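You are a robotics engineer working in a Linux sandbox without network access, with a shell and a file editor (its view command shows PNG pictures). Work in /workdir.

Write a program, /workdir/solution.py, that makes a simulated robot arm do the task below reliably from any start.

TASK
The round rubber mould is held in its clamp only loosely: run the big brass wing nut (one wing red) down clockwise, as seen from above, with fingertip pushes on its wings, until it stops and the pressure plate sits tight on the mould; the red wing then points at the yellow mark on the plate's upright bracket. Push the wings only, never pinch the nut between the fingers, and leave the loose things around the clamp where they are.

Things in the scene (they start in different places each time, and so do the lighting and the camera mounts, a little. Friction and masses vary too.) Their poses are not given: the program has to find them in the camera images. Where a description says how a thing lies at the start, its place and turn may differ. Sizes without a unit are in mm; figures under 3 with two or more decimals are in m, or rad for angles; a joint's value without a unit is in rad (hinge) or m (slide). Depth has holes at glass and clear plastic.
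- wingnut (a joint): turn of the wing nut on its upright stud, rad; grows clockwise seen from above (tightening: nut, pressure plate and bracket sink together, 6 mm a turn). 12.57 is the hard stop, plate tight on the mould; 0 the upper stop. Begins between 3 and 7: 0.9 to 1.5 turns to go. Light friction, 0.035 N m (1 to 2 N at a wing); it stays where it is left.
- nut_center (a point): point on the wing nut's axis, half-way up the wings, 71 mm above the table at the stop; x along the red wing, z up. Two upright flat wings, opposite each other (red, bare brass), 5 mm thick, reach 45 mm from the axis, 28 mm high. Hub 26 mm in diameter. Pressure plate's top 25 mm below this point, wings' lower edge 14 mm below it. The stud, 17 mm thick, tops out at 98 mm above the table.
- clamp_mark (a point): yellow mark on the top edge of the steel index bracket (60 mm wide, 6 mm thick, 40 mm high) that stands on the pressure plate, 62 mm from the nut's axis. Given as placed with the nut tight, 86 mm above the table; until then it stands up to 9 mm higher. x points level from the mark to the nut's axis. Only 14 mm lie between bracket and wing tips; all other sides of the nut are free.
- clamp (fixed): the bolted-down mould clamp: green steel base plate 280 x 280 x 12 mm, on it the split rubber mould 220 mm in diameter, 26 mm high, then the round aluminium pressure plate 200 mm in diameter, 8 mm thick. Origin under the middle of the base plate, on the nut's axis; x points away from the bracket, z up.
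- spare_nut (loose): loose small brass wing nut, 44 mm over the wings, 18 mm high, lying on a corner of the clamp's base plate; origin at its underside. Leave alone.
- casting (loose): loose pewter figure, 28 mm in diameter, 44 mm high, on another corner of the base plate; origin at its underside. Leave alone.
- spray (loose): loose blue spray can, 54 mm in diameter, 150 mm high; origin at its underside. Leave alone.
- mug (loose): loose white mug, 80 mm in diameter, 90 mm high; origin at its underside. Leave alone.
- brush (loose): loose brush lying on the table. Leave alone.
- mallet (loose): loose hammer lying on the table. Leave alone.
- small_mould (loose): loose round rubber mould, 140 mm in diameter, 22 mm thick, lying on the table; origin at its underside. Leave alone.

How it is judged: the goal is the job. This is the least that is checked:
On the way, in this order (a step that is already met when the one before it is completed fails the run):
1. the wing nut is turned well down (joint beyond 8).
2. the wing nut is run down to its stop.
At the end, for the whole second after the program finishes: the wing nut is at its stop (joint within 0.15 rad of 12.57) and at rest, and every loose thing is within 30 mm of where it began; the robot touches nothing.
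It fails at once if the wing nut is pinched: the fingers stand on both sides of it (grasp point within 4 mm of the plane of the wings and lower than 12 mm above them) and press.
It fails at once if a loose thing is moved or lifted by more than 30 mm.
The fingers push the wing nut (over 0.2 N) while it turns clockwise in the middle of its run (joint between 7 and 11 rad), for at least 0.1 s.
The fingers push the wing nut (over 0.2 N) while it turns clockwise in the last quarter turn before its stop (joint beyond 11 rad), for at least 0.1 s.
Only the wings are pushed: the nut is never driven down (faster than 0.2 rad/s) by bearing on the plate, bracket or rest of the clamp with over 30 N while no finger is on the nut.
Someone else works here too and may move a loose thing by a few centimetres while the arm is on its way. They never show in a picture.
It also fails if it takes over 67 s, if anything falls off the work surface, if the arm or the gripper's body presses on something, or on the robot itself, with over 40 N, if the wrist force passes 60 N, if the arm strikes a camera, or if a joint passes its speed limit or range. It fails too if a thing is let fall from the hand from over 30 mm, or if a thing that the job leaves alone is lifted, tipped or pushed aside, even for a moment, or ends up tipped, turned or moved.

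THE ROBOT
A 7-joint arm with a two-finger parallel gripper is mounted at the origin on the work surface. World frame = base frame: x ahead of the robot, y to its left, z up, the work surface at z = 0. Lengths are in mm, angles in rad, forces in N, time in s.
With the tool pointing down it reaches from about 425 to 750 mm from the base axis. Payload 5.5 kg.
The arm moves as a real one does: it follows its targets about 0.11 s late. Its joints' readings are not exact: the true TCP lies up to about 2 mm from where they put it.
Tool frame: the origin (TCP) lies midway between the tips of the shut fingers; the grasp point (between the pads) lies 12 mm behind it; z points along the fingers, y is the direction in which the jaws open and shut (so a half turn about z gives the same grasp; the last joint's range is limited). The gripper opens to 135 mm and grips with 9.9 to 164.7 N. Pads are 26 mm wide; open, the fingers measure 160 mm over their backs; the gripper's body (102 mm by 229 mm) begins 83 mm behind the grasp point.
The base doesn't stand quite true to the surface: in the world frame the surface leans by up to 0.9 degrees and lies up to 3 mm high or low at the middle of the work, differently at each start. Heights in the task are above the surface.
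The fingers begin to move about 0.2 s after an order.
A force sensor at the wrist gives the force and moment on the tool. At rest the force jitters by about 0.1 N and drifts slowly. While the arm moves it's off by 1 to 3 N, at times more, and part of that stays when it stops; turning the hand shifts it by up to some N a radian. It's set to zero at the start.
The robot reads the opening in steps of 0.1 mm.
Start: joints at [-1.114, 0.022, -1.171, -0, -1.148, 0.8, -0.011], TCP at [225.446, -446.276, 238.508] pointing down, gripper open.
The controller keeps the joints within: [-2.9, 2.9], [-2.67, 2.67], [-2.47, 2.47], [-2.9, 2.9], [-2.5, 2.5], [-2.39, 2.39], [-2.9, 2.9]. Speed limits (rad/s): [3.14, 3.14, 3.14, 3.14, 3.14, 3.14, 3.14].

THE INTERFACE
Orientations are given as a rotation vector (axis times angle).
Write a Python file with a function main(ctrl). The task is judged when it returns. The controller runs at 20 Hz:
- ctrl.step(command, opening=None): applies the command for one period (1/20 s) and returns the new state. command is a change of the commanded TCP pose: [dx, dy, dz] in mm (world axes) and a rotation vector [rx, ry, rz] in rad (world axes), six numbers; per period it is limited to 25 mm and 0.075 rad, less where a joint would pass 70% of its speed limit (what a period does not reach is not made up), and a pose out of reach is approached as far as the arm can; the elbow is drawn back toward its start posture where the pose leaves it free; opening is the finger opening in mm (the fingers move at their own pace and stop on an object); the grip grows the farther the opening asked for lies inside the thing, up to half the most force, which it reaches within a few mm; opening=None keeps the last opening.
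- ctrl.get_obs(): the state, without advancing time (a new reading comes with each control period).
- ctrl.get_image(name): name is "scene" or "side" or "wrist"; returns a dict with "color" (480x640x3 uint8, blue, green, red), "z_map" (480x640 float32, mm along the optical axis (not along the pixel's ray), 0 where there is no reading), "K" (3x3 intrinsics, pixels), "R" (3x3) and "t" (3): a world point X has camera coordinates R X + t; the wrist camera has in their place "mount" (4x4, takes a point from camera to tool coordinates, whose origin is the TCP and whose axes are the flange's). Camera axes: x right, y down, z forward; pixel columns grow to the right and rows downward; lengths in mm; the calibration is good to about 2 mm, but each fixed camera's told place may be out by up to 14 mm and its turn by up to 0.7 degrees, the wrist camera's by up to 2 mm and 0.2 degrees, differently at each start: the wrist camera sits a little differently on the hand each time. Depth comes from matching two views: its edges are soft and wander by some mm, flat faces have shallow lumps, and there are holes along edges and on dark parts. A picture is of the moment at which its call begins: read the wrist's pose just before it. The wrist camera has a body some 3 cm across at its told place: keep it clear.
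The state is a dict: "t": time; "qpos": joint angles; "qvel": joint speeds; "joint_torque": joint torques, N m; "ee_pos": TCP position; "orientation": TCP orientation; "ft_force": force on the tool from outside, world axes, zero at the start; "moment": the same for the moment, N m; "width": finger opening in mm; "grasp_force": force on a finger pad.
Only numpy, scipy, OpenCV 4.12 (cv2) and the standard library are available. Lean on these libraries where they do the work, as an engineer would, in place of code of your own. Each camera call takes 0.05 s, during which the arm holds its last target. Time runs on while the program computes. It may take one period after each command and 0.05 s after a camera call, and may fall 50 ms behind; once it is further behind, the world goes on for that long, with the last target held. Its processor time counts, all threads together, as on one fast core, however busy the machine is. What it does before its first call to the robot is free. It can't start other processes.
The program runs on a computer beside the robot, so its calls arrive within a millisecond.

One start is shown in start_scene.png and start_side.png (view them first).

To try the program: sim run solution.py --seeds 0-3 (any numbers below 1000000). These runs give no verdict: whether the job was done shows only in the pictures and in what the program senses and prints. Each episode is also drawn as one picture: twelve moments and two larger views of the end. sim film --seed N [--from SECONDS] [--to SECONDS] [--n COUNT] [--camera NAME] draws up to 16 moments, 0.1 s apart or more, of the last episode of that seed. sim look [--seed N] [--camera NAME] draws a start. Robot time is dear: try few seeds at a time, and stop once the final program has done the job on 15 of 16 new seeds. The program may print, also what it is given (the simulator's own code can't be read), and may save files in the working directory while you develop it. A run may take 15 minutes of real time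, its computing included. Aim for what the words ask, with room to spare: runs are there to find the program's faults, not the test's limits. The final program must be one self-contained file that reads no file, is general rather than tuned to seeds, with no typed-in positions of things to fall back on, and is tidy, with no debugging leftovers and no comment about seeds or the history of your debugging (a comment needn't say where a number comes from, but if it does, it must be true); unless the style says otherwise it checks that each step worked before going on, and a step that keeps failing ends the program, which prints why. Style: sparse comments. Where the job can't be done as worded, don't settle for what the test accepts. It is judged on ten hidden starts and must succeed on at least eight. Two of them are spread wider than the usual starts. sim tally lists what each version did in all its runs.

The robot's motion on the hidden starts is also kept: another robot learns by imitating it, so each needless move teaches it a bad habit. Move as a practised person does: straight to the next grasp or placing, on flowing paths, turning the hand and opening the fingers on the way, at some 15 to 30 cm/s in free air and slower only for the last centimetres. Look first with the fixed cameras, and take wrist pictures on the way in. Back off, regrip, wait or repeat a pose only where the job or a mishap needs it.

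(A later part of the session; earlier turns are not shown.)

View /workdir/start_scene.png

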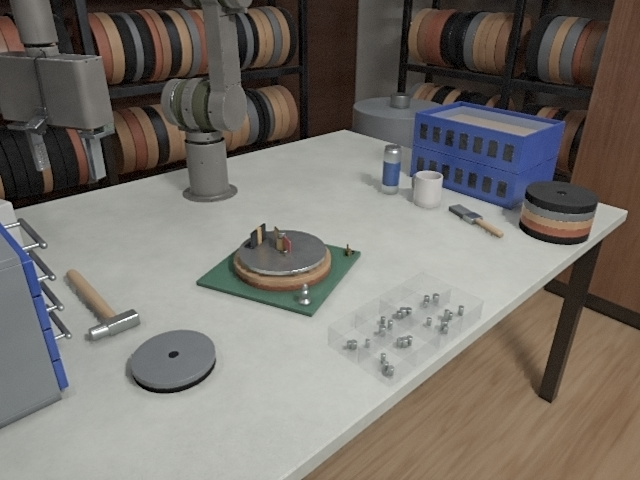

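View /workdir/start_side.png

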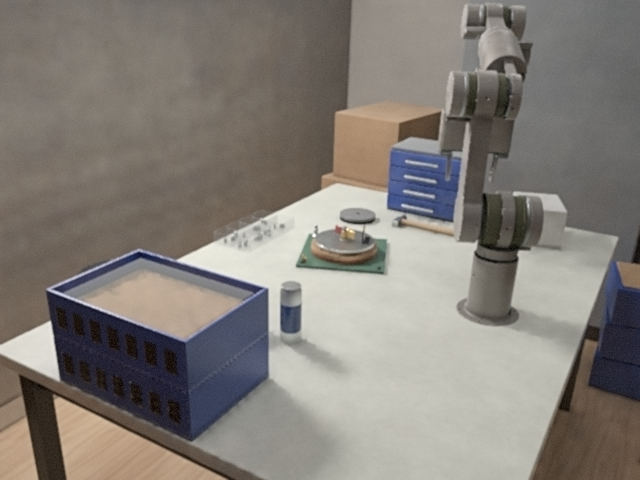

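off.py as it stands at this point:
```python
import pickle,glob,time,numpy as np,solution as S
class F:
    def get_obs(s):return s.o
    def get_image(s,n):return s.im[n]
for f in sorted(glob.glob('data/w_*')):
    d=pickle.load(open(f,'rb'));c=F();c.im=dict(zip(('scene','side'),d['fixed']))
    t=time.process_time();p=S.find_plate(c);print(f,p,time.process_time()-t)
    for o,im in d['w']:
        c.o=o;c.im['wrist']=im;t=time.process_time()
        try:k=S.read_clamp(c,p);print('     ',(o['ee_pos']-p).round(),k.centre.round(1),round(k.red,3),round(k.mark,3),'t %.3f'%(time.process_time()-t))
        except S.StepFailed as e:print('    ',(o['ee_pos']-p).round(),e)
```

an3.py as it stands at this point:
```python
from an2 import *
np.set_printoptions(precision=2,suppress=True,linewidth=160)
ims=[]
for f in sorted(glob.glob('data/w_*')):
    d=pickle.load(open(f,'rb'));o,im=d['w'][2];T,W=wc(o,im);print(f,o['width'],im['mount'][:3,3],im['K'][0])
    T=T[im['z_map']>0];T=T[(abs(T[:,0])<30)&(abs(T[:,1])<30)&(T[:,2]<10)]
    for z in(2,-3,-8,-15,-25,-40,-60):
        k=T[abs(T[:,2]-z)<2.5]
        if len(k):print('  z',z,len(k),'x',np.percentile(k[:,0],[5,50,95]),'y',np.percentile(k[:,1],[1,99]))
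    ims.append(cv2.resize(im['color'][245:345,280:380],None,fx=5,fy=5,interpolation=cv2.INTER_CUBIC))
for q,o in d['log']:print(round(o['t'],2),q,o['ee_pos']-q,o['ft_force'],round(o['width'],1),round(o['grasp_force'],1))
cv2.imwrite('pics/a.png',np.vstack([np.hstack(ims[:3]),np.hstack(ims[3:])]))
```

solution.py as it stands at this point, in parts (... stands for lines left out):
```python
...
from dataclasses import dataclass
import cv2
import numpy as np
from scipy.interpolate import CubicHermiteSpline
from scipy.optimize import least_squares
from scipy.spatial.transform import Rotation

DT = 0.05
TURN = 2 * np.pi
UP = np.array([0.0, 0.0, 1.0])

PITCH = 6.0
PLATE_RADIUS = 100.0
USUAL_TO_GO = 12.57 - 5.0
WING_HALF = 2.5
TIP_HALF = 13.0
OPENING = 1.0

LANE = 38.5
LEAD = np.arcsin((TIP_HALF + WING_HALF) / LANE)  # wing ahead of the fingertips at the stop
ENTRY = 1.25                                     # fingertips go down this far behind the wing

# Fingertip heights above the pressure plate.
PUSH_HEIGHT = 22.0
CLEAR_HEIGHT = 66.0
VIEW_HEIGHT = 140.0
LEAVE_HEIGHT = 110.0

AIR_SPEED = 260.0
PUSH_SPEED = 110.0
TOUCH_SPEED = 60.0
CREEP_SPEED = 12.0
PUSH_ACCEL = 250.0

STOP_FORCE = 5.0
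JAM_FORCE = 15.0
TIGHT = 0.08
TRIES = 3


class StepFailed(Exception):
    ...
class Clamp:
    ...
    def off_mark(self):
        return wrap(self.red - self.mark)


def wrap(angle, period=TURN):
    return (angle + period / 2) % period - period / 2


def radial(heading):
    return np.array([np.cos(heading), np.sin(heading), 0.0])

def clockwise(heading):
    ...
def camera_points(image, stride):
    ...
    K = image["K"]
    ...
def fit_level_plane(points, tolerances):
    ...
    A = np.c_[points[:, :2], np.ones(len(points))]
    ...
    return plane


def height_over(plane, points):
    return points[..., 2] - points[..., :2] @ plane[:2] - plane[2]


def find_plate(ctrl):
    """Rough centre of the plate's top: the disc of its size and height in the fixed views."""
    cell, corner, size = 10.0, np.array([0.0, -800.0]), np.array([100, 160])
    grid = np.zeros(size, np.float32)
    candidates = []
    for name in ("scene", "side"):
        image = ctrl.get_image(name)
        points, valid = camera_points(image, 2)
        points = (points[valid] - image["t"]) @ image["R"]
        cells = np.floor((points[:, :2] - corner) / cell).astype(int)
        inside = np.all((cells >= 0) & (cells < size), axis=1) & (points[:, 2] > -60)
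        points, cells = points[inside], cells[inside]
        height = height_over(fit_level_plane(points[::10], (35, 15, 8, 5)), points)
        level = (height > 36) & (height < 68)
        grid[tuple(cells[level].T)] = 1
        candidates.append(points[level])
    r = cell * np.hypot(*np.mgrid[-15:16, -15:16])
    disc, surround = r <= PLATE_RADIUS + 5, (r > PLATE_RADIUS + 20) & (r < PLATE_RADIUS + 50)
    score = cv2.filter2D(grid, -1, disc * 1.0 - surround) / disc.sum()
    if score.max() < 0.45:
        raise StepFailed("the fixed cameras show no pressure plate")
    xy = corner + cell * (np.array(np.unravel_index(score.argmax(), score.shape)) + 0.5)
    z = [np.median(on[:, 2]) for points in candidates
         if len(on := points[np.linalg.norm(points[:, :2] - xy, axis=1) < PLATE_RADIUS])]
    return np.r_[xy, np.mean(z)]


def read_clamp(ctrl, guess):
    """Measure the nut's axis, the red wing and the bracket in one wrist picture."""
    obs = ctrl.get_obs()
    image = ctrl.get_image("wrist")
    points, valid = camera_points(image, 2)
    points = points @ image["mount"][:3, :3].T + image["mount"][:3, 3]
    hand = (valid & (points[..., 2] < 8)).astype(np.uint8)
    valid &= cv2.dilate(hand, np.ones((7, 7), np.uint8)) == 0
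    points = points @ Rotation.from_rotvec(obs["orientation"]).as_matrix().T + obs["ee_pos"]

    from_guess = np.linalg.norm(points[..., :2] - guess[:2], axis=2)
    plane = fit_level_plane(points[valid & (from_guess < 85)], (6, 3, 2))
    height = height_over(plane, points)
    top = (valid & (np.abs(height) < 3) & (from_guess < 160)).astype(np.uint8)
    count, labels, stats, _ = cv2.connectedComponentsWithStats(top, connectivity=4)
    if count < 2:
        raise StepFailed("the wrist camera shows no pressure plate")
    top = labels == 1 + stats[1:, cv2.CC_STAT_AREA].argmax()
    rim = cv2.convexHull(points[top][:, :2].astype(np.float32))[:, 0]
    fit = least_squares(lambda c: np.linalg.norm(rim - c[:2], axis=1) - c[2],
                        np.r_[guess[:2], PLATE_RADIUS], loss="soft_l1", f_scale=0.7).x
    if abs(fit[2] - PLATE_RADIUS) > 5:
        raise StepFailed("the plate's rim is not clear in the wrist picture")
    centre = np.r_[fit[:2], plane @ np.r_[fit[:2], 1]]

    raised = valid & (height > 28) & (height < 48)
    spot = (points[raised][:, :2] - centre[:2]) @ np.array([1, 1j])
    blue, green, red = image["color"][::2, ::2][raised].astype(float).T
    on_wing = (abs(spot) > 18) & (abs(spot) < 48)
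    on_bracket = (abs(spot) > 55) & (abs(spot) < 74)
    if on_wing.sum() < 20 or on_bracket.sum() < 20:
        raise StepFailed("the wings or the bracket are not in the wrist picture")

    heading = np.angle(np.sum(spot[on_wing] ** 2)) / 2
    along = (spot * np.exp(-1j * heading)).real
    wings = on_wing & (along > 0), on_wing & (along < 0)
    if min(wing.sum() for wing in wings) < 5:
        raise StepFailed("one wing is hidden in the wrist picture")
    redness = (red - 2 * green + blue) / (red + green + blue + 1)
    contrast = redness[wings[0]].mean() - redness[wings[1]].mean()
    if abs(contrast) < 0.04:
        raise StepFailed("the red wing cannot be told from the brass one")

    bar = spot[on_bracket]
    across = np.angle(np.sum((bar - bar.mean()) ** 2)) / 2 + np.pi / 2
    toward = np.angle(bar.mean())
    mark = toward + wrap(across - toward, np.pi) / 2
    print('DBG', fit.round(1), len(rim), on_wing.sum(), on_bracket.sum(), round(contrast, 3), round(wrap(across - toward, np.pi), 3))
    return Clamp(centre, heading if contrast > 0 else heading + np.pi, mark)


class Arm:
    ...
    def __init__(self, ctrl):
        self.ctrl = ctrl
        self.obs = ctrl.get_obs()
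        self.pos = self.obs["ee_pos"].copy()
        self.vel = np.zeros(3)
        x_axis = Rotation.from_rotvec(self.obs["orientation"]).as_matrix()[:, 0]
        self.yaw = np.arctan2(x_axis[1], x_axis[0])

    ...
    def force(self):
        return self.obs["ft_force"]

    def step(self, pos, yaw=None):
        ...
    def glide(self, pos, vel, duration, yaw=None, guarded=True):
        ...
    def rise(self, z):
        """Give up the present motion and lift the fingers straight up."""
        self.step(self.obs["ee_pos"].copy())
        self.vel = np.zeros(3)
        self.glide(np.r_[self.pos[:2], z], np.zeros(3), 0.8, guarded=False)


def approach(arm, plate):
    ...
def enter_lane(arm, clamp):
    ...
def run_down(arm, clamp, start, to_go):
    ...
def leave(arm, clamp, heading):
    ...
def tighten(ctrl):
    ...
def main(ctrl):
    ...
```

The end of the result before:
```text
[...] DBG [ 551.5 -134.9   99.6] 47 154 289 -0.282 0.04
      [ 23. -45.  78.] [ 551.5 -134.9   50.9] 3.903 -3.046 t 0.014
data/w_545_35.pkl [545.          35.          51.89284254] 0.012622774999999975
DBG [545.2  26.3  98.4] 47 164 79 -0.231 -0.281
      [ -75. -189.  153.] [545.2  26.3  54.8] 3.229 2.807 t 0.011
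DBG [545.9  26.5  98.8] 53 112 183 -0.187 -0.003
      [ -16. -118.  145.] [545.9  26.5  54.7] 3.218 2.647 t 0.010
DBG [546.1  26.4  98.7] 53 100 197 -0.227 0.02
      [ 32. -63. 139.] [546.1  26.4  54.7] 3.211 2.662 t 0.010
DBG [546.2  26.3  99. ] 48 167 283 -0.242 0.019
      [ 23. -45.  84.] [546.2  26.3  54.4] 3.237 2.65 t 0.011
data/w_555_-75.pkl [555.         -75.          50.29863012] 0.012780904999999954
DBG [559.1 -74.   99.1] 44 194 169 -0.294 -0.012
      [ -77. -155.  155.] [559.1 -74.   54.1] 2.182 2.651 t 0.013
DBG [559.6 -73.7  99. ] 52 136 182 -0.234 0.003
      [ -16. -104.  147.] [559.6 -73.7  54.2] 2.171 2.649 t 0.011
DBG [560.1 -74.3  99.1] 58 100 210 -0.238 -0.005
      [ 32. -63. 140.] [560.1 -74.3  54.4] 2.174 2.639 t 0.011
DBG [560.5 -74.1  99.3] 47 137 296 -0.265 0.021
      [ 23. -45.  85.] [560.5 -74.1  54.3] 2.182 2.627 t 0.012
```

```bash
cd /workdir; cat > logtail.py <<'E'

_main = main
def main(ctrl):
    import pickle
    L={'steps':[],'ims':[],'o0':ctrl.get_obs()}
    class C:
        def get_obs(s):return ctrl.get_obs()
        def get_image(s,n):
            o=ctrl.get_obs();im=ctrl.get_image(n);L['ims'].append((n,o,im));return im
        def step(s,c,op=None):
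            o=ctrl.step(c,op);L['steps'].append((np.array(c),o));return o
    try:_main(C())
    finally:
        import time
        f='data/r_%d.pkl'%(time.time()*1000%1e9);print(f);pickle.dump(L,open(f,'wb'))
E
cat solution.py logtail.py > dev.py; sim run dev.py --seeds 0-1
```

```text
seed 0: ran (10.0 s)
  peaks (forces smoothed over 0.04 s; joint_speed as a share of its limit): {'wrist_N': 12.57, 'joint_speed': 0.19}
  printed:
    DBG [524.4 -41.8  98.3] 53 162 166 0.229 -0.003
    DBG [525.         -45.          52.94040127] Clamp(centre=array([524.40613036, -41.80610717,  59.69504817]), red=np.float64(-0.9692354303715582), mark=np.float64(2.577201971435844)) 9.01993321255177
    DBG [526.5 -42.5  99.4] 47 111 196 -0.277 0.001
    DBG Clamp(centre=array([526.51987401, -42.53957987,  51.4520516 ]), red=np.float64(2.5737445531586474), mark=np.float64(2.581031481979928)) -0.007286928821280458
    data/r_217096081.pkl
seed 1: ran (9.8 s)
  peaks (forces smoothed over 0.04 s; joint_speed as a share of its limit): {'wrist_N': 9.06, 'joint_speed': 0.19}
  printed:
    DBG [535.   13.1  99. ] 53 145 213 -0.147 0.023
    DBG [535.           5.          46.80586061] Clamp(centre=array([534.96686938,  13.1220665 ,  53.57500589]), red=np.float64(4.47976099258095), mark=np.float64(-2.602101101530069)) 7.081862094111019
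    Stopped: one wing is hidden in the wrist picture
    data/r_217095877.pkl
seed 0 drawn, picture: /workdir/pics/film_12_0.png
seed 1 drawn, picture: /workdir/pics/film_12_1.png
2 run
```

```bash
cd /workdir; cat > an4.py <<'E'
import sys,pickle,numpy as np,cv2,solution as S
np.set_printoptions(precision=1,suppress=True,linewidth=170)
L=pickle.load(open(sys.argv[1],'rb'))
class F:
    def get_obs(s):return s.o
    def get_image(s,n):return s.im[n]
c=F();c.im={n:im for n,o,im in L['ims'][:3]};c.o=L['ims'][2][1]
k=S.read_clamp(c,S.find_plate(c))
p=L['o0']['ee_pos'].copy()
for cmd,o in L['steps']:
    p=p+cmd[:3];a=p-k.centre;b=o['ee_pos']-k.centre;h=np.arctan2(b[1],b[0]);f=o['ft_force']
    if o['t']>1.7:print('%.2f v%4.0f cmd r%5.1f h%6.2f z%5.1f | r%5.1f h%6.2f z%5.1f | Fr%5.1f Ft%5.1f Fz%5.1f w%.1f g%.1f'%(o['t'],np.linalg.norm(cmd[:3])*20,np.hypot(*a[:2]),S.wrap(np.arctan2(a[1],a[0])-k.mark),a[2],np.hypot(*b[:2]),S.wrap(h-k.mark),b[2],f@S.radial(h),-f@S.clockwise(h),f[2],o['width'],o['grasp_force']))
E
python3 an4.py data/r_217096081.pkl
```

View /workdir/pics/film_12_1.png

```text
DBG [524.4 -41.8  98.3] 53 162 166 0.229 -0.003
1.75 v 221 cmd r180.0 h  1.62 z150.5 | r201.8 h  1.60 z160.9 | Fr -1.0 Ft -0.4 Fz -0.6 w1.0 g0.0
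1.80 v 212 cmd r169.9 h  1.63 z147.5 | r190.8 h  1.61 z158.3 | Fr -0.3 Ft -0.5 Fz -0.3 w1.0 g0.0
1.85 v 202 cmd r160.4 h  1.64 z144.2 | r180.3 h  1.61 z155.5 | Fr -0.5 Ft  0.5 Fz -0.4 w1.0 g0.0
1.90 v 192 cmd r151.5 h  1.64 z140.8 | r170.3 h  1.62 z152.5 | Fr -0.4 Ft  0.5 Fz -0.1 w1.0 g0.0
1.95 v 181 cmd r143.2 h  1.64 z137.1 | r160.8 h  1.62 z149.3 | Fr -1.2 Ft  0.7 Fz -0.5 w1.0 g0.0
2.00 v 170 cmd r135.7 h  1.65 z133.2 | r151.9 h  1.63 z145.8 | Fr -0.4 Ft -0.1 Fz -0.1 w1.0 g0.0
2.10 v 174 cmd r127.9 h  1.65 z129.4 | r138.7 h  1.63 z139.4 | Fr  0.6 Ft -0.4 Fz  0.1 w1.0 g0.0
2.15 v 181 cmd r119.7 h  1.64 z125.5 | r133.6 h  1.63 z136.5 | Fr  0.8 Ft -0.8 Fz  0.0 w1.0 g0.0
2.20 v 186 cmd r111.3 h  1.63 z121.7 | r127.0 h  1.64 z132.7 | Fr  1.3 Ft -0.8 Fz  0.3 w1.0 g0.0
2.25 v 190 cmd r102.8 h  1.61 z118.0 | r119.4 h  1.63 z128.4 | Fr  0.4 Ft  0.3 Fz  0.4 w1.0 g0.0
2.30 v 192 cmd r 94.2 h  1.59 z114.2 | r111.2 h  1.62 z124.4 | Fr -0.4 Ft -0.8 Fz  0.2 w1.0 g0.0
2.35 v 192 cmd r 85.8 h  1.56 z110.4 | r102.8 h  1.60 z120.4 | Fr  0.4 Ft -0.3 Fz -0.8 w1.0 g0.0
2.40 v 190 cmd r 77.7 h  1.52 z106.6 | r 94.4 h  1.58 z116.6 | Fr  0.3 Ft -0.9 Fz -0.9 w1.0 g0.0
2.45 v 186 cmd r 70.1 h  1.47 z102.8 | r 86.1 h  1.55 z112.8 | Fr -0.0 Ft -1.8 Fz -0.4 w1.0 g0.0
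2.50 v 179 cmd r 63.0 h  1.41 z 99.0 | r 78.1 h  1.51 z108.8 | Fr  1.0 Ft -1.9 Fz -0.6 w1.0 g0.0
2.55 v 171 cmd r 56.7 h  1.34 z 95.1 | r 70.6 h  1.46 z104.8 | Fr  1.0 Ft -1.9 Fz -0.2 w1.0 g0.0
2.60 v 161 cmd r 51.3 h  1.26 z 91.2 | r 63.7 h  1.40 z100.8 | Fr  2.1 Ft -2.1 Fz -0.4 w1.0 g0.0
2.65 v 149 cmd r 46.9 h  1.17 z 87.2 | r 57.5 h  1.33 z 96.7 | Fr  1.6 Ft -2.2 Fz -0.2 w1.0 g0.0
2.70 v 136 cmd r 43.5 h  1.07 z 83.1 | r 52.3 h  1.25 z 92.6 | Fr  2.0 Ft -3.1 Fz -1.0 w1.0 g0.0
2.75 v 121 cmd r 41.1 h  0.99 z 79.0 | r 48.0 h  1.16 z 88.6 | Fr  2.1 Ft -3.0 Fz -0.8 w1.0 g0.0
2.80 v 108 cmd r 39.6 h  0.91 z 74.8 | r 44.7 h  1.07 z 84.5 | Fr  2.8 Ft -2.1 Fz -1.0 w1.0 g0.0
2.85 v  96 cmd r 38.8 h  0.86 z 70.4 | r 42.3 h  0.98 z 80.4 | Fr  3.9 Ft -1.6 Fz  0.2 w1.0 g0.0
2.90 v  90 cmd r 38.5 h  0.85 z 66.0 | r 40.8 h  0.91 z 76.3 | Fr  3.7 Ft -1.7 Fz  0.1 w1.0 g0.0
2.95 v  93 cmd r 38.3 h  0.83 z 61.4 | r 39.8 h  0.87 z 72.1 | Fr  4.0 Ft -1.8 Fz  0.4 w1.0 g0.0
3.00 v  97 cmd r 38.3 h  0.82 z 56.6 | r 39.0 h  0.85 z 67.9 | Fr  5.1 Ft -0.7 Fz  0.0 w1.0 g0.0
3.05 v  99 cmd r 38.3 h  0.81 z 51.6 | r 38.5 h  0.84 z 63.2 | Fr  4.2 Ft -0.6 Fz  0.3 w1.0 g0.0
3.10 v  99 cmd r 38.4 h  0.80 z 46.7 | r 38.4 h  0.83 z 58.1 | Fr  4.1 Ft -1.5 Fz  0.0 w1.0 g0.0
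3.15 v  96 cmd r 38.5 h  0.79 z 41.9 | r 38.4 h  0.82 z 52.8 | Fr  4.7 Ft -0.7 Fz -0.7 w1.0 g0.0
3.20 v  92 cmd r 38.7 h  0.78 z 37.3 | r 38.5 h  0.81 z 47.7 | Fr  5.2 Ft -0.6 Fz -0.3 w1.0 g0.0
3.25 v  85 cmd r 38.7 h  0.77 z 33.2 | r 38.7 h  0.80 z 42.7 | Fr  4.7 Ft -0.5 Fz  0.2 w1.0 g0.0
3.30 v  76 cmd r 38.8 h  0.74 z 29.5 | r 38.8 h  0.79 z 38.1 | Fr  5.0 Ft -0.5 Fz -0.8 w1.0 g0.0
3.35 v  66 cmd r 38.7 h  0.71 z 26.4 | r 38.8 h  0.77 z 33.8 | Fr  5.4 Ft  0.1 Fz -0.3 w1.0 g0.0
3.40 v  57 cmd r 38.7 h  0.67 z 24.0 | r 38.8 h  0.75 z 30.1 | Fr  5.5 Ft -0.3 Fz -0.3 w1.0 g0.0
3.45 v  52 cmd r 38.6 h  0.61 z 22.5 | r 38.8 h  0.71 z 27.1 | Fr  5.4 Ft -0.2 Fz -0.2 w1.0 g0.0
3.50 v  55 cmd r 38.5 h  0.55 z 22.0 | r 38.7 h  0.67 z 24.8 | Fr  5.0 Ft -0.4 Fz -0.9 w1.0 g0.0
3.55 v  60 cmd r 38.5 h  0.47 z 22.0 | r 38.6 h  0.61 z 23.4 | Fr  5.1 Ft  0.5 Fz -1.1 w1.0 g0.0
3.60 v  60 cmd r 38.5 h  0.39 z 22.0 | r 38.5 h  0.54 z 22.6 | Fr  5.5 Ft  0.6 Fz -1.2 w1.0 g0.0
3.65 v  60 cmd r 38.5 h  0.31 z 22.0 | r 38.4 h  0.47 z 22.4 | Fr  5.4 Ft  0.9 Fz -0.9 w1.0 g0.0
3.70 v  60 cmd r 38.5 h  0.23 z 22.0 | r 38.3 h  0.39 z 22.4 | Fr  5.2 Ft  1.3 Fz  0.1 w1.0 g0.0
3.75 v  60 cmd r 38.5 h  0.16 z 22.0 | r 38.6 h  0.31 z 22.0 | Fr  4.5 Ft  1.3 Fz -0.5 w1.0 g0.0
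3.80 v  60 cmd r 38.5 h  0.08 z 22.0 | r 39.1 h  0.24 z 21.1 | Fr  4.3 Ft  2.1 Fz  0.3 w1.0 g0.0
3.85 v  60 cmd r 38.5 h -0.00 z 22.0 | r 39.7 h  0.17 z 19.9 | Fr  4.2 Ft  2.4 Fz  0.1 w1.0 g0.0
3.90 v  72 cmd r 38.5 h -0.09 z 21.9 | r 39.9 h  0.10 z 19.2 | Fr  4.8 Ft  3.2 Fz -1.3 w1.0 g0.0
3.95 v  85 cmd r 38.5 h -0.20 z 21.8 | r 39.1 h  0.01 z 19.3 | Fr  4.6 Ft  5.2 Fz -1.2 w1.0 g0.7
4.00 v  97 cmd r 38.5 h -0.33 z 21.7 | r 37.9 h -0.11 z 19.7 | Fr  4.0 Ft  5.1 Fz -1.0 w1.0 g0.8
4.05 v 110 cmd r 38.5 h -0.47 z 21.5 | r 37.5 h -0.23 z 20.2 | Fr  3.3 Ft  5.6 Fz -0.6 w1.0 g0.7
4.10 v 110 cmd r 38.5 h -0.62 z 21.4 | r 37.6 h -0.35 z 20.6 | Fr  2.6 Ft  6.2 Fz -0.4 w1.0 g0.7
4.15 v 110 cmd r 38.5 h -0.76 z 21.3 | r 37.7 h -0.49 z 20.9 | Fr  2.4 Ft  6.2 Fz -0.4 w1.0 g0.6
4.20 v 110 cmd r 38.5 h -0.90 z 21.1 | r 37.7 h -0.63 z 21.1 | Fr  1.4 Ft  6.1 Fz  0.2 w1.0 g0.6
4.25 v 110 cmd r 38.5 h -1.05 z 21.0 | r 37.8 h -0.78 z 21.2 | Fr  0.4 Ft  6.1 Fz  0.2 w1.0 g0.6
4.30 v 110 cmd r 38.5 h -1.19 z 20.9 | r 37.9 h -0.92 z 21.2 | Fr  0.1 Ft  6.1 Fz -0.3 w1.0 g0.5
4.35 v 110 cmd r 38.5 h -1.33 z 20.7 | r 38.0 h -1.07 z 21.2 | Fr -1.4 Ft  6.4 Fz -1.0 w1.0 g0.5
4.40 v 110 cmd r 38.5 h -1.47 z 20.6 | r 38.6 h -1.21 z 21.1 | Fr -1.7 Ft  6.6 Fz -0.3 w1.0 g0.6
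4.45 v 110 cmd r 38.5 h -1.62 z 20.4 | r 39.6 h -1.33 z 21.0 | Fr -1.2 Ft  7.3 Fz -0.6 w1.0 g1.0
4.50 v 110 cmd r 38.5 h -1.76 z 20.3 | r 40.1 h -1.45 z 20.8 | Fr -2.6 Ft  7.0 Fz -0.3 w1.0 g0.9
4.55 v 110 cmd r 38.5 h -1.90 z 20.2 | r 40.2 h -1.59 z 20.7 | Fr -2.1 Ft  6.5 Fz -0.6 w1.0 g0.9
4.60 v 110 cmd r 38.5 h -2.05 z 20.0 | r 40.0 h -1.73 z 20.6 | Fr -2.8 Ft  5.7 Fz -0.2 w1.0 g0.8
4.65 v 110 cmd r 38.5 h -2.19 z 19.9 | r 39.8 h -1.88 z 20.6 | Fr -3.5 Ft  4.7 Fz -0.5 w1.0 g0.8
4.70 v 110 cmd r 38.5 h -2.33 z 19.8 | r 39.5 h -2.03 z 20.5 | Fr -4.5 Ft  4.0 Fz  0.2 w1.0 g0.7
4.75 v 110 cmd r 38.5 h -2.47 z 19.6 | r 39.2 h -2.18 z 20.4 | Fr -4.9 Ft  2.7 Fz  0.1 w1.0 g0.7
4.80 v 110 cmd r 38.5 h -2.62 z 19.5 | r 39.0 h -2.32 z 20.3 | Fr -5.0 Ft  2.5 Fz -0.7 w1.0 g0.6
4.85 v 110 cmd r 38.5 h -2.76 z 19.4 | r 38.9 h -2.47 z 20.2 | Fr -4.6 Ft  1.0 Fz -0.5 w1.0 g0.6
4.90 v 110 cmd r 38.5 h -2.90 z 19.2 | r 38.8 h -2.62 z 20.0 | Fr -4.4 Ft  0.7 Fz -0.1 w1.0 g0.5
4.95 v 110 cmd r 38.5 h -3.05 z 19.1 | r 39.0 h -2.77 z 20.0 | Fr -5.2 Ft  2.4 Fz -0.3 w1.0 g1.2
5.00 v 110 cmd r 38.5 h  3.09 z 18.9 | r 39.9 h -2.90 z 20.0 | Fr -4.6 Ft  0.4 Fz -0.0 w1.0 g1.0
5.05 v 110 cmd r 38.5 h  2.95 z 18.8 | r 40.7 h -3.04 z 19.8 | Fr -4.1 Ft -0.3 Fz -0.1 w1.0 g0.9
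5.10 v 110 cmd r 38.5 h  2.81 z 18.7 | r 40.4 h  3.11 z 19.4 | Fr -3.8 Ft -0.6 Fz -0.6 w1.0 g0.9
5.15 v 110 cmd r 38.5 h  2.67 z 18.5 | r 39.6 h  2.96 z 19.1 | Fr -3.9 Ft -2.8 Fz -0.8 w1.0 g0.8
5.20 v 110 cmd r 38.5 h  2.52 z 18.4 | r 39.2 h  2.81 z 18.9 | Fr -2.0 Ft -2.7 Fz -0.7 w1.0 g0.7
5.25 v 110 cmd r 38.5 h  2.38 z 18.3 | r 39.1 h  2.67 z 18.8 | Fr -0.9 Ft -3.4 Fz -0.1 w1.0 g0.7
5.30 v 110 cmd r 38.5 h  2.24 z 18.1 | r 39.0 h  2.52 z 18.7 | Fr -1.1 Ft -2.4 Fz -0.7 w1.0 g0.6
5.35 v 110 cmd r 38.5 h  2.09 z 18.0 | r 38.8 h  2.38 z 18.7 | Fr -0.9 Ft -3.2 Fz  0.5 w1.0 g0.6
5.40 v 110 cmd r 38.5 h  1.95 z 17.9 | r 38.7 h  2.24 z 18.6 | Fr -0.4 Ft -3.8 Fz -1.0 w1.0 g0.5
5.45 v 110 cmd r 38.5 h  1.81 z 17.7 | r 38.6 h  2.09 z 18.6 | Fr  0.9 Ft -3.8 Fz  0.1 w1.0 g0.5
5.50 v 110 cmd r 38.5 h  1.67 z 17.6 | r 38.5 h  1.96 z 18.5 | Fr  0.9 Ft -2.6 Fz -0.6 w1.0 g1.1
5.55 v 110 cmd r 38.5 h  1.52 z 17.4 | r 38.9 h  1.83 z 18.5 | Fr  0.7 Ft -2.0 Fz  0.7 w1.0 g1.0
5.60 v 110 cmd r 38.5 h  1.38 z 17.3 | r 39.9 h  1.69 z 18.4 | Fr  3.1 Ft -2.2 Fz  0.3 w1.0 g0.9
5.65 v 110 cmd r 38.5 h  1.24 z 17.2 | r 40.4 h  1.55 z 18.2 | Fr  3.8 Ft -2.2 Fz  0.3 w1.0 g0.8
5.70 v 110 cmd r 38.5 h  1.09 z 17.0 | r 40.3 h  1.41 z 18.0 | Fr  4.2 Ft -1.3 Fz  0.0 w1.0 g0.7
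5.75 v 110 cmd r 38.5 h  0.95 z 16.9 | r 40.0 h  1.27 z 17.9 | Fr  4.3 Ft -0.8 Fz  0.3 w1.0 g0.7
5.80 v 110 cmd r 38.5 h  0.81 z 16.8 | r 39.6 h  1.13 z 17.7 | Fr  4.5 Ft -0.7 Fz -0.2 w1.0 g0.6
5.85 v 110 cmd r 38.5 h  0.67 z 16.6 | r 39.2 h  0.98 z 17.5 | Fr  4.7 Ft -0.0 Fz -0.4 w1.0 g0.6
5.90 v 110 cmd r 38.5 h  0.52 z 16.5 | r 38.8 h  0.83 z 17.4 | Fr  5.5 Ft  1.4 Fz  0.5 w1.0 g0.6
5.95 v 110 cmd r 38.5 h  0.38 z 16.4 | r 38.6 h  0.69 z 17.2 | Fr  4.4 Ft  1.2 Fz  0.1 w1.0 g0.5
6.00 v 110 cmd r 38.5 h  0.24 z 16.2 | r 38.4 h  0.54 z 17.0 | Fr  4.5 Ft  1.0 Fz  0.3 w1.0 g0.5
6.05 v 110 cmd r 38.5 h  0.09 z 16.1 | r 38.5 h  0.39 z 17.0 | Fr  4.0 Ft  3.0 Fz  0.2 w1.0 g1.0
6.10 v 110 cmd r 38.5 h -0.05 z 15.9 | r 39.5 h  0.25 z 17.0 | Fr  3.7 Ft  3.1 Fz  0.1 w1.0 g0.9
6.15 v 110 cmd r 38.5 h -0.19 z 15.8 | r 40.9 h  0.13 z 16.5 | Fr  5.5 Ft  4.4 Fz  0.5 w1.0 g0.8
6.20 v 110 cmd r 38.5 h -0.33 z 15.7 | r 40.7 h -0.01 z 16.0 | Fr  4.8 Ft  5.7 Fz  0.1 w1.0 g0.9
6.25 v 110 cmd r 38.5 h -0.48 z 15.5 | r 38.9 h -0.17 z 15.9 | Fr  3.4 Ft  5.6 Fz -0.4 w1.0 g0.8
6.30 v 110 cmd r 38.5 h -0.62 z 15.4 | r 38.1 h -0.33 z 16.0 | Fr  2.9 Ft  6.3 Fz -0.1 w1.0 g0.7
6.35 v 110 cmd r 38.5 h -0.76 z 15.3 | r 38.1 h -0.48 z 15.9 | Fr  2.5 Ft  6.2 Fz  0.3 w1.0 g0.6
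6.40 v 110 cmd r 38.5 h -0.91 z 15.1 | r 38.1 h -0.62 z 15.8 | Fr  1.8 Ft  6.5 Fz -0.4 w1.0 g0.6
6.45 v 110 cmd r 38.5 h -1.05 z 15.0 | r 38.0 h -0.77 z 15.7 | Fr  1.5 Ft  6.4 Fz -0.3 w1.0 g0.6
6.50 v 110 cmd r 38.5 h -1.19 z 14.9 | r 38.0 h -0.91 z 15.6 | Fr  0.2 Ft  7.2 Fz -0.4 w1.0 g0.5
6.55 v 110 cmd r 38.5 h -1.33 z 14.7 | r 38.0 h -1.06 z 15.4 | Fr -1.5 Ft  7.1 Fz -0.3 w1.0 g0.5
6.60 v 110 cmd r 38.5 h -1.48 z 14.6 | r 38.6 h -1.20 z 15.3 | Fr -2.4 Ft  6.0 Fz -0.2 w1.0 g0.5
6.65 v 105 cmd r 38.5 h -1.61 z 14.5 | r 39.6 h -1.33 z 15.1 | Fr -1.8 Ft  7.0 Fz -0.3 w1.0 g1.0
6.70 v  99 cmd r 38.5 h -1.74 z 14.3 | r 40.0 h -1.45 z 14.9 | Fr -2.0 Ft  6.1 Fz  0.1 w1.0 g0.9
6.75 v  92 cmd r 38.5 h -1.86 z 14.2 | r 40.1 h -1.58 z 14.7 | Fr -3.1 Ft  6.3 Fz -0.0 w1.0 g0.9
6.80 v  86 cmd r 38.5 h -1.97 z 14.1 | r 40.0 h -1.71 z 14.7 | Fr -3.7 Ft  5.8 Fz -0.4 w1.0 g0.8
6.85 v  79 cmd r 38.5 h -2.08 z 14.0 | r 39.9 h -1.83 z 14.6 | Fr -3.2 Ft  4.4 Fz  0.2 w1.0 g0.7
6.90 v  73 cmd r 38.5 h -2.17 z 13.9 | r 39.6 h -1.95 z 14.6 | Fr -4.5 Ft  4.3 Fz  1.3 w1.0 g0.7
6.95 v  66 cmd r 38.5 h -2.26 z 13.8 | r 39.3 h -2.06 z 14.5 | Fr -4.9 Ft  3.7 Fz  0.3 w1.0 g0.6
7.00 v  60 cmd r 38.5 h -2.33 z 13.8 | r 39.1 h -2.16 z 14.4 | Fr -4.8 Ft  3.3 Fz -0.2 w1.0 g0.6
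7.05 v  53 cmd r 38.5 h -2.40 z 13.7 | r 39.0 h -2.25 z 14.4 | Fr -5.1 Ft  2.1 Fz  0.1 w1.0 g0.5
7.10 v  46 cmd r 38.5 h -2.46 z 13.6 | r 38.9 h -2.33 z 14.3 | Fr -4.9 Ft  2.5 Fz  0.3 w1.0 g0.5
7.15 v  40 cmd r 38.5 h -2.51 z 13.6 | r 38.9 h -2.40 z 14.3 | Fr -5.0 Ft  1.9 Fz  0.4 w1.0 g0.5
7.20 v  33 cmd r 38.5 h -2.55 z 13.6 | r 38.8 h -2.47 z 14.2 | Fr -5.0 Ft  1.7 Fz -0.1 w1.0 g0.5
7.25 v  26 cmd r 38.5 h -2.59 z 13.5 | r 38.8 h -2.52 z 14.2 | Fr -5.0 Ft  1.1 Fz -0.9 w1.0 g0.4
7.30 v  18 cmd r 38.5 h -2.61 z 13.5 | r 38.8 h -2.56 z 14.2 | Fr -5.0 Ft  0.4 Fz -0.4 w1.0 g0.4
7.35 v  12 cmd r 38.5 h -2.63 z 13.5 | r 38.8 h -2.59 z 14.1 | Fr -4.8 Ft  0.4 Fz  0.0 w1.0 g0.4
7.40 v  12 cmd r 38.5 h -2.64 z 13.5 | r 38.8 h -2.62 z 14.1 | Fr -5.1 Ft  0.3 Fz  0.1 w1.0 g0.4
7.45 v  12 cmd r 38.5 h -2.66 z 13.5 | r 38.8 h -2.64 z 14.1 | Fr -4.9 Ft  0.2 Fz -0.3 w1.0 g0.4
7.50 v  12 cmd r 38.5 h -2.67 z 13.4 | r 38.8 h -2.65 z 14.1 | Fr -4.8 Ft  0.2 Fz -0.1 w1.0 g0.4
7.55 v  12 cmd r 38.5 h -2.69 z 13.4 | r 38.8 h -2.67 z 14.1 | Fr -4.7 Ft  0.5 Fz -0.1 w1.0 g0.4
7.60 v  12 cmd r 38.5 h -2.71 z 13.4 | r 38.8 h -2.68 z 14.0 | Fr -4.7 Ft  0.4 Fz -0.3 w1.0 g0.4
7.65 v  12 cmd r 38.5 h -2.72 z 13.4 | r 38.8 h -2.70 z 14.0 | Fr -4.8 Ft  0.2 Fz -0.2 w1.0 g0.4
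7.70 v  12 cmd r 38.5 h -2.74 z 13.4 | r 38.8 h -2.71 z 14.0 | Fr -4.9 Ft  0.5 Fz -0.4 w1.0 g0.4
7.75 v  12 cmd r 38.5 h -2.75 z 13.4 | r 38.8 h -2.73 z 14.0 | Fr -5.3 Ft  1.1 Fz -0.5 w1.0 g0.7
7.80 v  12 cmd r 38.5 h -2.77 z 13.3 | r 38.8 h -2.74 z 14.0 | Fr -6.5 Ft  9.0 Fz -1.0 w1.0 g3.9
7.85 v  39 cmd r 38.5 h -2.72 z 13.5 | r 38.8 h -2.74 z 14.0 | Fr -7.3 Ft 11.7 Fz -1.2 w1.0 g5.2
7.90 v  37 cmd r 38.7 h -2.67 z 14.2 | r 38.8 h -2.74 z 14.0 | Fr -7.4 Ft 11.6 Fz -1.2 w1.0 g4.9
7.95 v  41 cmd r 38.8 h -2.64 z 15.7 | r 38.9 h -2.74 z 14.1 | Fr -8.1 Ft 10.4 Fz -4.4 w0.8 g4.3
8.00 v  51 cmd r 39.0 h -2.61 z 18.0 | r 39.4 h -2.73 z 15.0 | Fr -5.1 Ft -1.2 Fz -0.7 w1.0 g0.0
8.05 v  69 cmd r 39.1 h -2.59 z 21.3 | r 40.1 h -2.72 z 16.6 | Fr -4.6 Ft -0.6 Fz -1.0 w1.0 g0.0
8.10 v  93 cmd r 39.2 h -2.57 z 25.9 | r 40.8 h -2.70 z 18.9 | Fr -4.6 Ft -0.4 Fz -0.5 w1.0 g0.0
8.15 v 134 cmd r 39.3 h -2.56 z 32.6 | r 41.4 h -2.67 z 22.0 | Fr -4.7 Ft -1.0 Fz -0.9 w1.0 g0.0
8.20 v 166 cmd r 39.4 h -2.56 z 40.9 | r 41.1 h -2.65 z 26.1 | Fr -5.0 Ft -0.4 Fz -0.8 w1.0 g0.0
8.25 v 189 cmd r 39.4 h -2.56 z 50.4 | r 40.2 h -2.63 z 31.5 | Fr -4.9 Ft -1.0 Fz -1.0 w1.0 g0.0
8.30 v 202 cmd r 39.4 h -2.56 z 60.5 | r 39.3 h -2.61 z 38.6 | Fr -4.6 Ft -0.5 Fz -1.7 w1.0 g0.0
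8.35 v 206 cmd r 39.3 h -2.56 z 70.8 | r 39.1 h -2.60 z 47.8 | Fr -5.8 Ft -1.2 Fz -0.3 w1.0 g0.0
8.40 v 200 cmd r 39.3 h -2.57 z 80.8 | r 39.4 h -2.60 z 57.8 | Fr -5.1 Ft -0.4 Fz  0.4 w1.0 g0.0
8.45 v 185 cmd r 39.3 h -2.57 z 90.0 | r 39.7 h -2.60 z 68.0 | Fr -5.6 Ft -0.3 Fz  0.5 w1.0 g0.0
8.50 v 161 cmd r 39.2 h -2.58 z 98.1 | r 39.8 h -2.60 z 77.9 | Fr -4.8 Ft  0.1 Fz  0.3 w1.0 g0.0
8.55 v 126 cmd r 39.2 h -2.58 z104.4 | r 39.9 h -2.60 z 87.0 | Fr -4.9 Ft -0.5 Fz  0.4 w1.0 g0.0
8.60 v  83 cmd r 39.1 h -2.59 z108.5 | r 40.0 h -2.60 z 94.9 | Fr -4.4 Ft -1.1 Fz  0.3 w1.0 g0.0
8.65 v  30 cmd r 39.1 h -2.59 z110.0 | r 39.9 h -2.60 z101.2 | Fr -4.9 Ft -1.5 Fz  0.7 w1.0 g0.0
```

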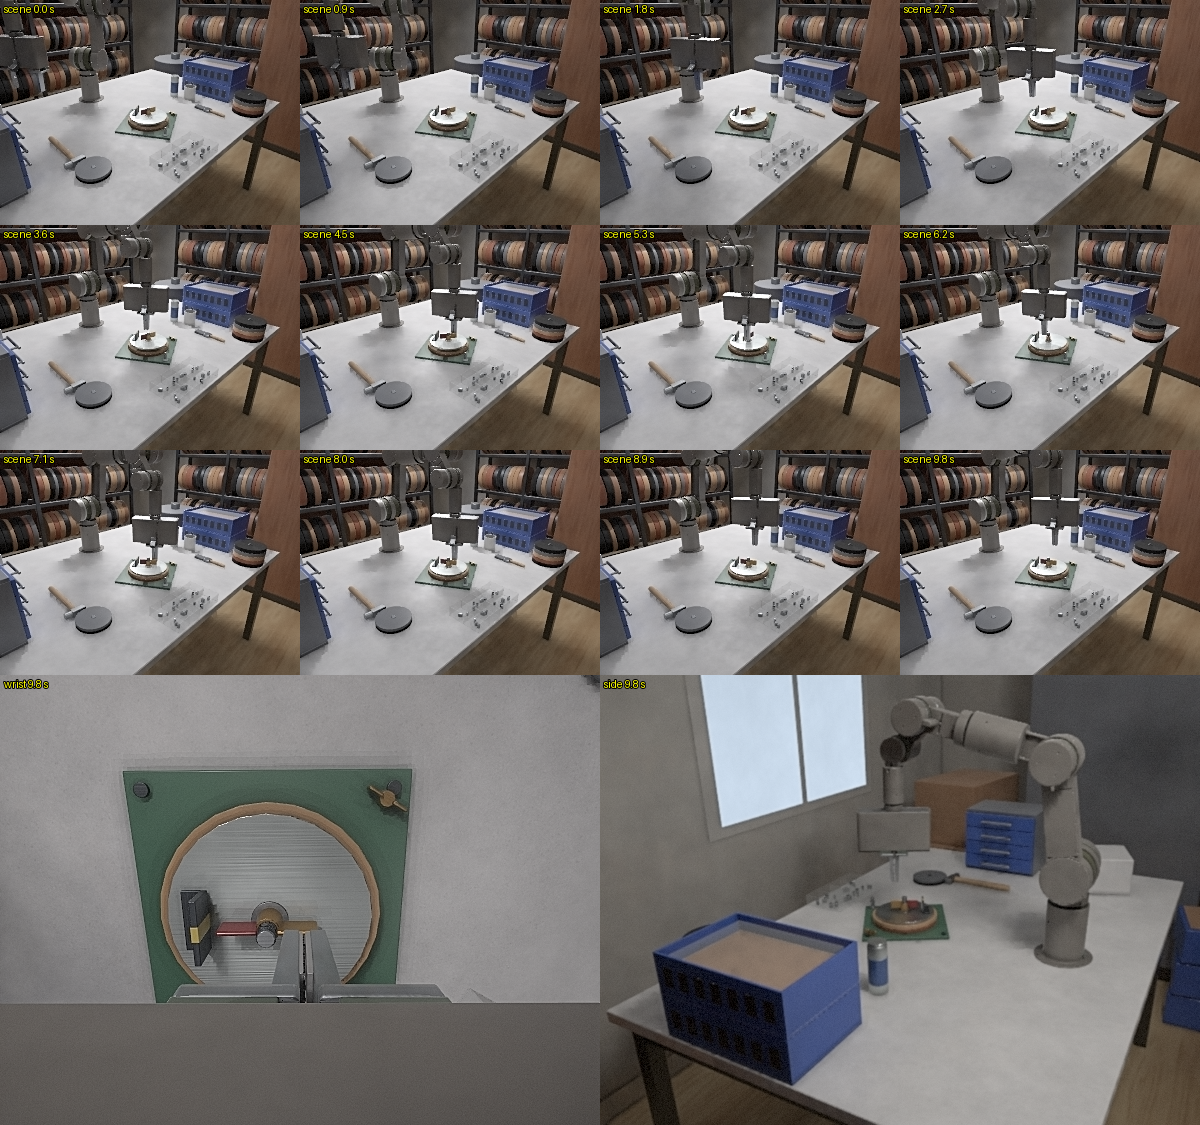

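```bash
cd /workdir; python3 - <<'E'
s=open('solution.py').read()
def rep(a,b):
    global s
    assert s.count(a)==1,a
    s=s.replace(a,b)
rep("LANE = 38.5\n","LANE = 38.0                                      # radius of the fingertips' circle\n")
rep("""ENTRY = 1.25                                     # fingertips go down this far behind the wing
""","""GATE = 1.25                                      # behind the wing where the fingers start down
LANDING = 0.95                                   # behind the wing where they are fully down
""")
rep("LEAVE_HEIGHT = 110.0","LEAVE_HEIGHT = 100.0")
rep("PUSH_ACCEL = 250.0\n","PUSH_ACCEL = 250.0\nSTOP_MARGIN = 6.0\n")
rep("""    blue, green, red = image["color"][::2, ::2][raised].astype(float).T
""","")
a=s.index("    wings = on_wing & (along > 0)");b=s.index("    bar = spot[on_bracket]")
s=s[:a]+'''    colour = image["color"][::2, ::2]
    grey = redness(colour[top])
    # A wing hidden by the fingers counts as grey.
    front, rear = (redness(colour[raised][wing]) - grey if wing.sum() >= 8 else 0.0
                   for wing in (on_wing & (along > 0), on_wing & (along < 0)))
    if max(front, rear) < 0.04 or abs(front - rear) < 0.04:
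        raise StepFailed("the red wing cannot be told from the brass one")

'''+s[b:]
a=s.index("    print('DBG', fit");b=s.index("class Arm")
s=s[:a]+'''    return Clamp(centre, heading if front > rear else heading + np.pi, mark)


'''+s[b:]
rep("def find_plate(",'''def redness(pixels):
    blue, green, red = pixels.mean(axis=0)
    return (red - 2 * green + blue) / (red + green + blue + 1)


def find_plate(''')
rep("""        self.vel = np.zeros(3)
        x_axis""","""        self.vel = np.zeros(3)
        self.tare = np.zeros(3)
        x_axis""")
rep("""        return self.obs["ft_force"]
""","""        return self.obs["ft_force"] - self.tare

    def zero_force(self):
        self.tare = self.obs["ft_force"].copy()
""")
a=s.index("    def rise(");
s=s[:a]+'''    def escape(self, z):
        """Yield to whatever presses on the fingers, then lift them to at least z."""
        self.step(self.obs["ee_pos"] + 3 * self.force / max(np.linalg.norm(self.force), STOP_FORCE))
        self.vel = np.zeros(3)
        self.glide(np.r_[self.pos[:2], max(z, self.pos[2])], np.zeros(3), 0.8, guarded=False)


def view_point(arm, plate, aside):
    return plate - 75 * radial(arm.yaw) + aside * clockwise(arm.yaw) + VIEW_HEIGHT * UP


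def approach(arm, plate):
    """Head for the plate, as far as the place where the wrist camera has all of it in view."""
    aside = np.clip((arm.pos - plate) @ clockwise(arm.yaw) / 3, -110, 110)
    view = view_point(arm, plate, aside)
    onward = plate + CLEAR_HEIGHT * UP - view
    duration = max(1.3 * np.linalg.norm(view - arm.pos) / AIR_SPEED, 0.8)
    arm.glide(view, 1.5 * abs(aside) * onward / np.linalg.norm(onward), duration)


def look(arm, plate):
    """Read the clamp from where the hand is; only if that fails, from other places."""
    for aside in (0, -50, 50):
        try:
            return read_clamp(arm.ctrl, plate)
        except StepFailed as failure:
            print("Looking again:", failure)
            arm.glide(view_point(arm, plate, aside), np.zeros(3), 0.9)
    return read_clamp(arm.ctrl, plate)


def enter_lane(arm, clamp):
    """Square the fingers to the bracket and swoop down behind the brass wing."""
    gate = clamp.centre + LANE * radial(clamp.brass + GATE) + CLEAR_HEIGHT * UP
    turn = wrap(clamp.mark - arm.yaw, np.pi / 2)
    duration = max(np.linalg.norm(gate - arm.pos) / 160, 1.3 * abs(turn), 0.6)
    arm.glide(gate, -90 * UP, duration, arm.yaw + turn)
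    arm.zero_force()
    heading = clamp.brass + LANDING
    arm.glide(clamp.centre + LANE * radial(heading) + PUSH_HEIGHT * UP,
              TOUCH_SPEED * clockwise(heading), 0.6)


def run_down(arm, clamp, to_go):
    """Circle clockwise until the nut's stop is felt; return the fingertips' heading there."""
    touch_at = LANE * (LANDING - LEAD)
    stop_at = touch_at + LANE * to_go
    travel, speed = 0.0, TOUCH_SPEED
    forces = []
    while travel < stop_at + 2 * STOP_MARGIN:
        left = max(stop_at - STOP_MARGIN - travel, 0)
        speed = min(PUSH_SPEED if travel > touch_at else TOUCH_SPEED, speed + PUSH_ACCEL * DT,
                    max(np.sqrt(PUSH_ACCEL * left), CREEP_SPEED))
        travel += speed * DT
        heading = clamp.brass + LANDING - travel / LANE
        sunk = PITCH * max(travel - touch_at, 0) / (LANE * TURN)
        arm.step(clamp.centre + LANE * radial(heading) + (PUSH_HEIGHT - sunk) * UP)
        forces.append(arm.force)
        resistance = (np.median(forces[-12:], axis=0) - arm.force) @ clockwise(heading)
        if left < STOP_MARGIN and resistance > STOP_FORCE:
            return heading
        if np.linalg.norm(arm.force) > JAM_FORCE:
            raise StepFailed("the fingers jammed before the nut's stop")
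    raise StepFailed("no stop was felt where the red wing meets the mark")


def leave(arm, clamp, heading):
    """Ease off the wing and lift clear."""
    back = -clockwise(heading)
    arm.vel = 50 * back
    arm.glide(arm.pos + 7 * back + 6 * UP, 70 * UP, 0.25, guarded=False)
    arm.glide(np.r_[arm.pos[:2], clamp.centre[2] + LEAVE_HEIGHT], np.zeros(3), 0.6)


def tighten(ctrl):
    arm = Arm(ctrl)
    plate = find_plate(ctrl)
    approach(arm, plate)
    clamp = look(arm, plate)
    to_go = clamp.to_go(near=USUAL_TO_GO)
    for _ in range(TRIES):
        try:
            enter_lane(arm, clamp)
            leave(arm, clamp, run_down(arm, clamp, to_go))
            stop_felt = True
        except StepFailed as failure:
            print("Push given up:", failure)
            arm.escape(clamp.centre[2] + LEAVE_HEIGHT)
            stop_felt = False
        before, clamp = clamp, look(arm, clamp.centre)
        if stop_felt and abs(clamp.off_mark) < TIGHT:
            print(f"Tight after {to_go / TURN:.2f} turns; red wing {clamp.off_mark:+.3f} rad from the mark.")
            return
        # The plate's sinking tells the whole turns; a wing past the mark has one more to make.
        to_go = clamp.to_go(near=to_go - TURN * (before.centre[2] - clamp.centre[2]) / PITCH)
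        if to_go < -TIGHT:
            to_go += TURN
    raise StepFailed(f"the nut is not at its stop after {TRIES} pushes")


def main(ctrl):
    try:
        tighten(ctrl)
    except StepFailed as failure:
        print("Stopped:", failure)
'''
rep("""        return wrap(self.red - self.mark)
""","""        return wrap(self.red - self.mark)

    @property
    def brass(self):
        return self.red + np.pi

    def to_go(self, near):
        \"\"\"The clockwise turn, closest to near, that brings the red wing to the mark.\"\"\"
        return near + wrap(self.off_mark - near)
""")
rep("USUAL_TO_GO = 12.57 - 5.0\n","USUAL_TO_GO = 12.57 - 5.0  # from the middle of the starting range to the stop\n")
open('solution.py','w').write(s)
E
cat > an5.py <<'E'
import sys,pickle,numpy as np,cv2,solution as S
class F:
    def get_obs(s):return s.o
    def get_image(s,n):return s.im[n]
ims=[];R=S.redness
for f in sys.argv[1:]:
    L=pickle.load(open(f,'rb'));reds=[]
    S.redness=lambda p:(reds.append(R(p)),reds[-1])[1]
    c=F();c.im={n:im for n,o,im in L['ims'][:3]};c.o=L['ims'][2][1]
    p=S.find_plate(c);k=S.read_clamp(c,p);r0=np.round(reds,2);reds.clear()
    c.o,c.im['wrist']=L['ims'][-1][1:];e=S.read_clamp(c,k.centre);ims.append(c.im['wrist']['color'][80:350,170:490])
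    P=np.array([o['ee_pos'] for _,o in L['steps']])-k.centre;Fo=np.array([o['ft_force'] for _,o in L['steps']])
    low=np.nonzero(P[:,2]<38)[0];Fo=Fo-Fo[low[0]-4:low[0]].mean(0);m=np.linalg.norm(Fo,axis=1);i=low[m[low].argmax()]
    r=np.hypot(*P[low[:-8],:2].T);h=S.wrap(np.arctan2(P[i,1],P[i,0])-k.mark-np.pi-S.LEAD)*S.LANE
    print(f[-9:-4],k.centre.round(),'coarse',(p-k.centre).round(),'mark %4.0f togo %.2f | r %.1f-%.1f Frun %.1f Fstop %.1f early %.1f | off %.3f sink err %.1f'%(np.degrees(k.mark)%360,k.to_go(7.57),r.min(),r.max(),m[low[0]:i-5].max(),m[i],h,e.off_mark,k.centre[2]-e.centre[2]-k.to_go(7.57)*6/6.283),(e.centre-k.centre)[:2].round(1),r0,np.round(reds,2),len(L['ims']))
while len(ims)%4:ims.append(ims[0]*0)
cv2.imwrite('pics/a.png',np.vstack([np.hstack(ims[i:i+4]) for i in range(0,len(ims),4)]))
E
python3 an5.py data/r_*; python3 off.py | grep -c 't 0'; mkdir -p old; mv data/r_* old
cat solution.py logtail.py > dev.py; sim run dev.py --seeds 2-7 | grep -v drawn; python3 an5.py data/r_*
```

View /workdir/pics/a.png

```text
95877 [535.  13.  54.] coarse [ 0. -8. -7.] mark  211 togo 7.08 | r 37.7-41.1 Frun 3.8 Fstop 9.2 early -1.5 | off -0.029 sink err -0.5 [ 1.1 -1.7] [-0.01 -0.02  0.11] [-0.01  0.15] 4
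96081 [524. -42.  60.] coarse [ 1. -3. -7.] mark  148 togo 9.02 | r 37.5-40.9 Frun 3.9 Fstop 13.3 early -0.6 | off -0.007 sink err -0.4 [ 2.1 -0.7] [ 0.01  0.19 -0.04] [ 0.01 -0.03  0.24] 4
23
seed 2: ran (10.05 s)
  peaks (forces smoothed over 0.04 s; joint_speed as a share of its limit): {'wrist_N': 10.99, 'joint_speed': 0.19}
  printed:
    Tight after 1.09 turns; red wing +0.006 rad from the mark.
    data/r_217182449.pkl
seed 3: ran (9.55 s)
  peaks (forces smoothed over 0.04 s; joint_speed as a share of its limit): {'wrist_N': 11.76, 'joint_speed': 0.26}
  printed:
    Tight after 1.10 turns; red wing -0.014 rad from the mark.
    data/r_217181907.pkl
seed 4: ran (9.35 s)
  peaks (forces smoothed over 0.04 s; joint_speed as a share of its limit): {'wrist_N': 10.17, 'joint_speed': 0.17}
  printed:
    Tight after 0.92 turns; red wing -0.008 rad from the mark.
    data/r_217181638.pkl
seed 5: ran (10.7 s)
  peaks (forces smoothed over 0.04 s; joint_speed as a share of its limit): {'wrist_N': 11.67, 'joint_speed': 0.42}
  printed:
    Tight after 1.20 turns; red wing -0.004 rad from the mark.
    data/r_217182912.pkl
seed 6: ran (10.15 s)
  peaks (forces smoothed over 0.04 s; joint_speed as a share of its limit): {'wrist_N': 14.79, 'joint_speed': 0.4}
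  printed:
    Tight after 1.26 turns; red wing -0.015 rad from the mark.
    data/r_217189376.pkl
seed 7: ran (10.75 s)
  peaks (forces smoothed over 0.04 s; joint_speed as a share of its limit): {'wrist_N': 13.66, 'joint_speed': 0.29}
  printed:
    Tight after 1.52 turns; red wing +0.007 rad from the mark.
    data/r_217189852.pkl
6 run
81638 [559. -73.  54.] coarse [-4. -2. -4.] mark  152 togo 5.81 | r 37.5-40.2 Frun 3.5 Fstop 10.2 early -1.3 | off -0.008 sink err -0.2 [ 0.8 -2.1] [ 0.02 -0.02  0.23] [ 0.02 -0.    0.22] 4
81907 [ 551. -134.   50.] coarse [-6. -1.  7.] mark  186 togo 6.93 | r 37.5-40.4 Frun 4.2 Fstop 12.1 early -1.4 | off -0.014 sink err -0.7 [ 1.2 -1.4] [ 0.01 -0.03  0.21] [0.01 0.23] 4
82449 [546.  27.  55.] coarse [-1.  8. -3.] mark  153 togo 6.84 | r 37.5-40.4 Frun 3.9 Fstop 11.3 early -1.1 | off 0.006 sink err 0.4 [ 1.1 -0.3] [ 0.01 -0.01  0.18] [ 0.01 -0.02  0.22] 4
82912 [493. 130.  55.] coarse [ 2. -5. -1.] mark  166 togo 7.55 | r 37.5-40.5 Frun 4.6 Fstop 12.5 early -3.0 | off -0.004 sink err -0.1 [ 2.6 -1. ] [-0.   -0.05  0.15] [-0.    0.16] 4
89376 [486.  27.  58.] coarse [-1.  8.  9.] mark  171 togo 7.90 | r 37.1-40.7 Frun 3.9 Fstop 15.8 early -1.3 | off -0.015 sink err -0.6 [ 0.8 -1.5] [ 0.   -0.04  0.17] [0.   0.17] 4
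89852 [473.  48.  59.] coarse [2. 7. 0.] mark  161 togo 9.55 | r 36.2-40.9 Frun 3.8 Fstop 13.4 early -0.6 | off 0.007 sink err -0.0 [ 1.7 -1.3] [ 0.01  0.2  -0.04] [ 0.01 -0.03  0.23] 4
```

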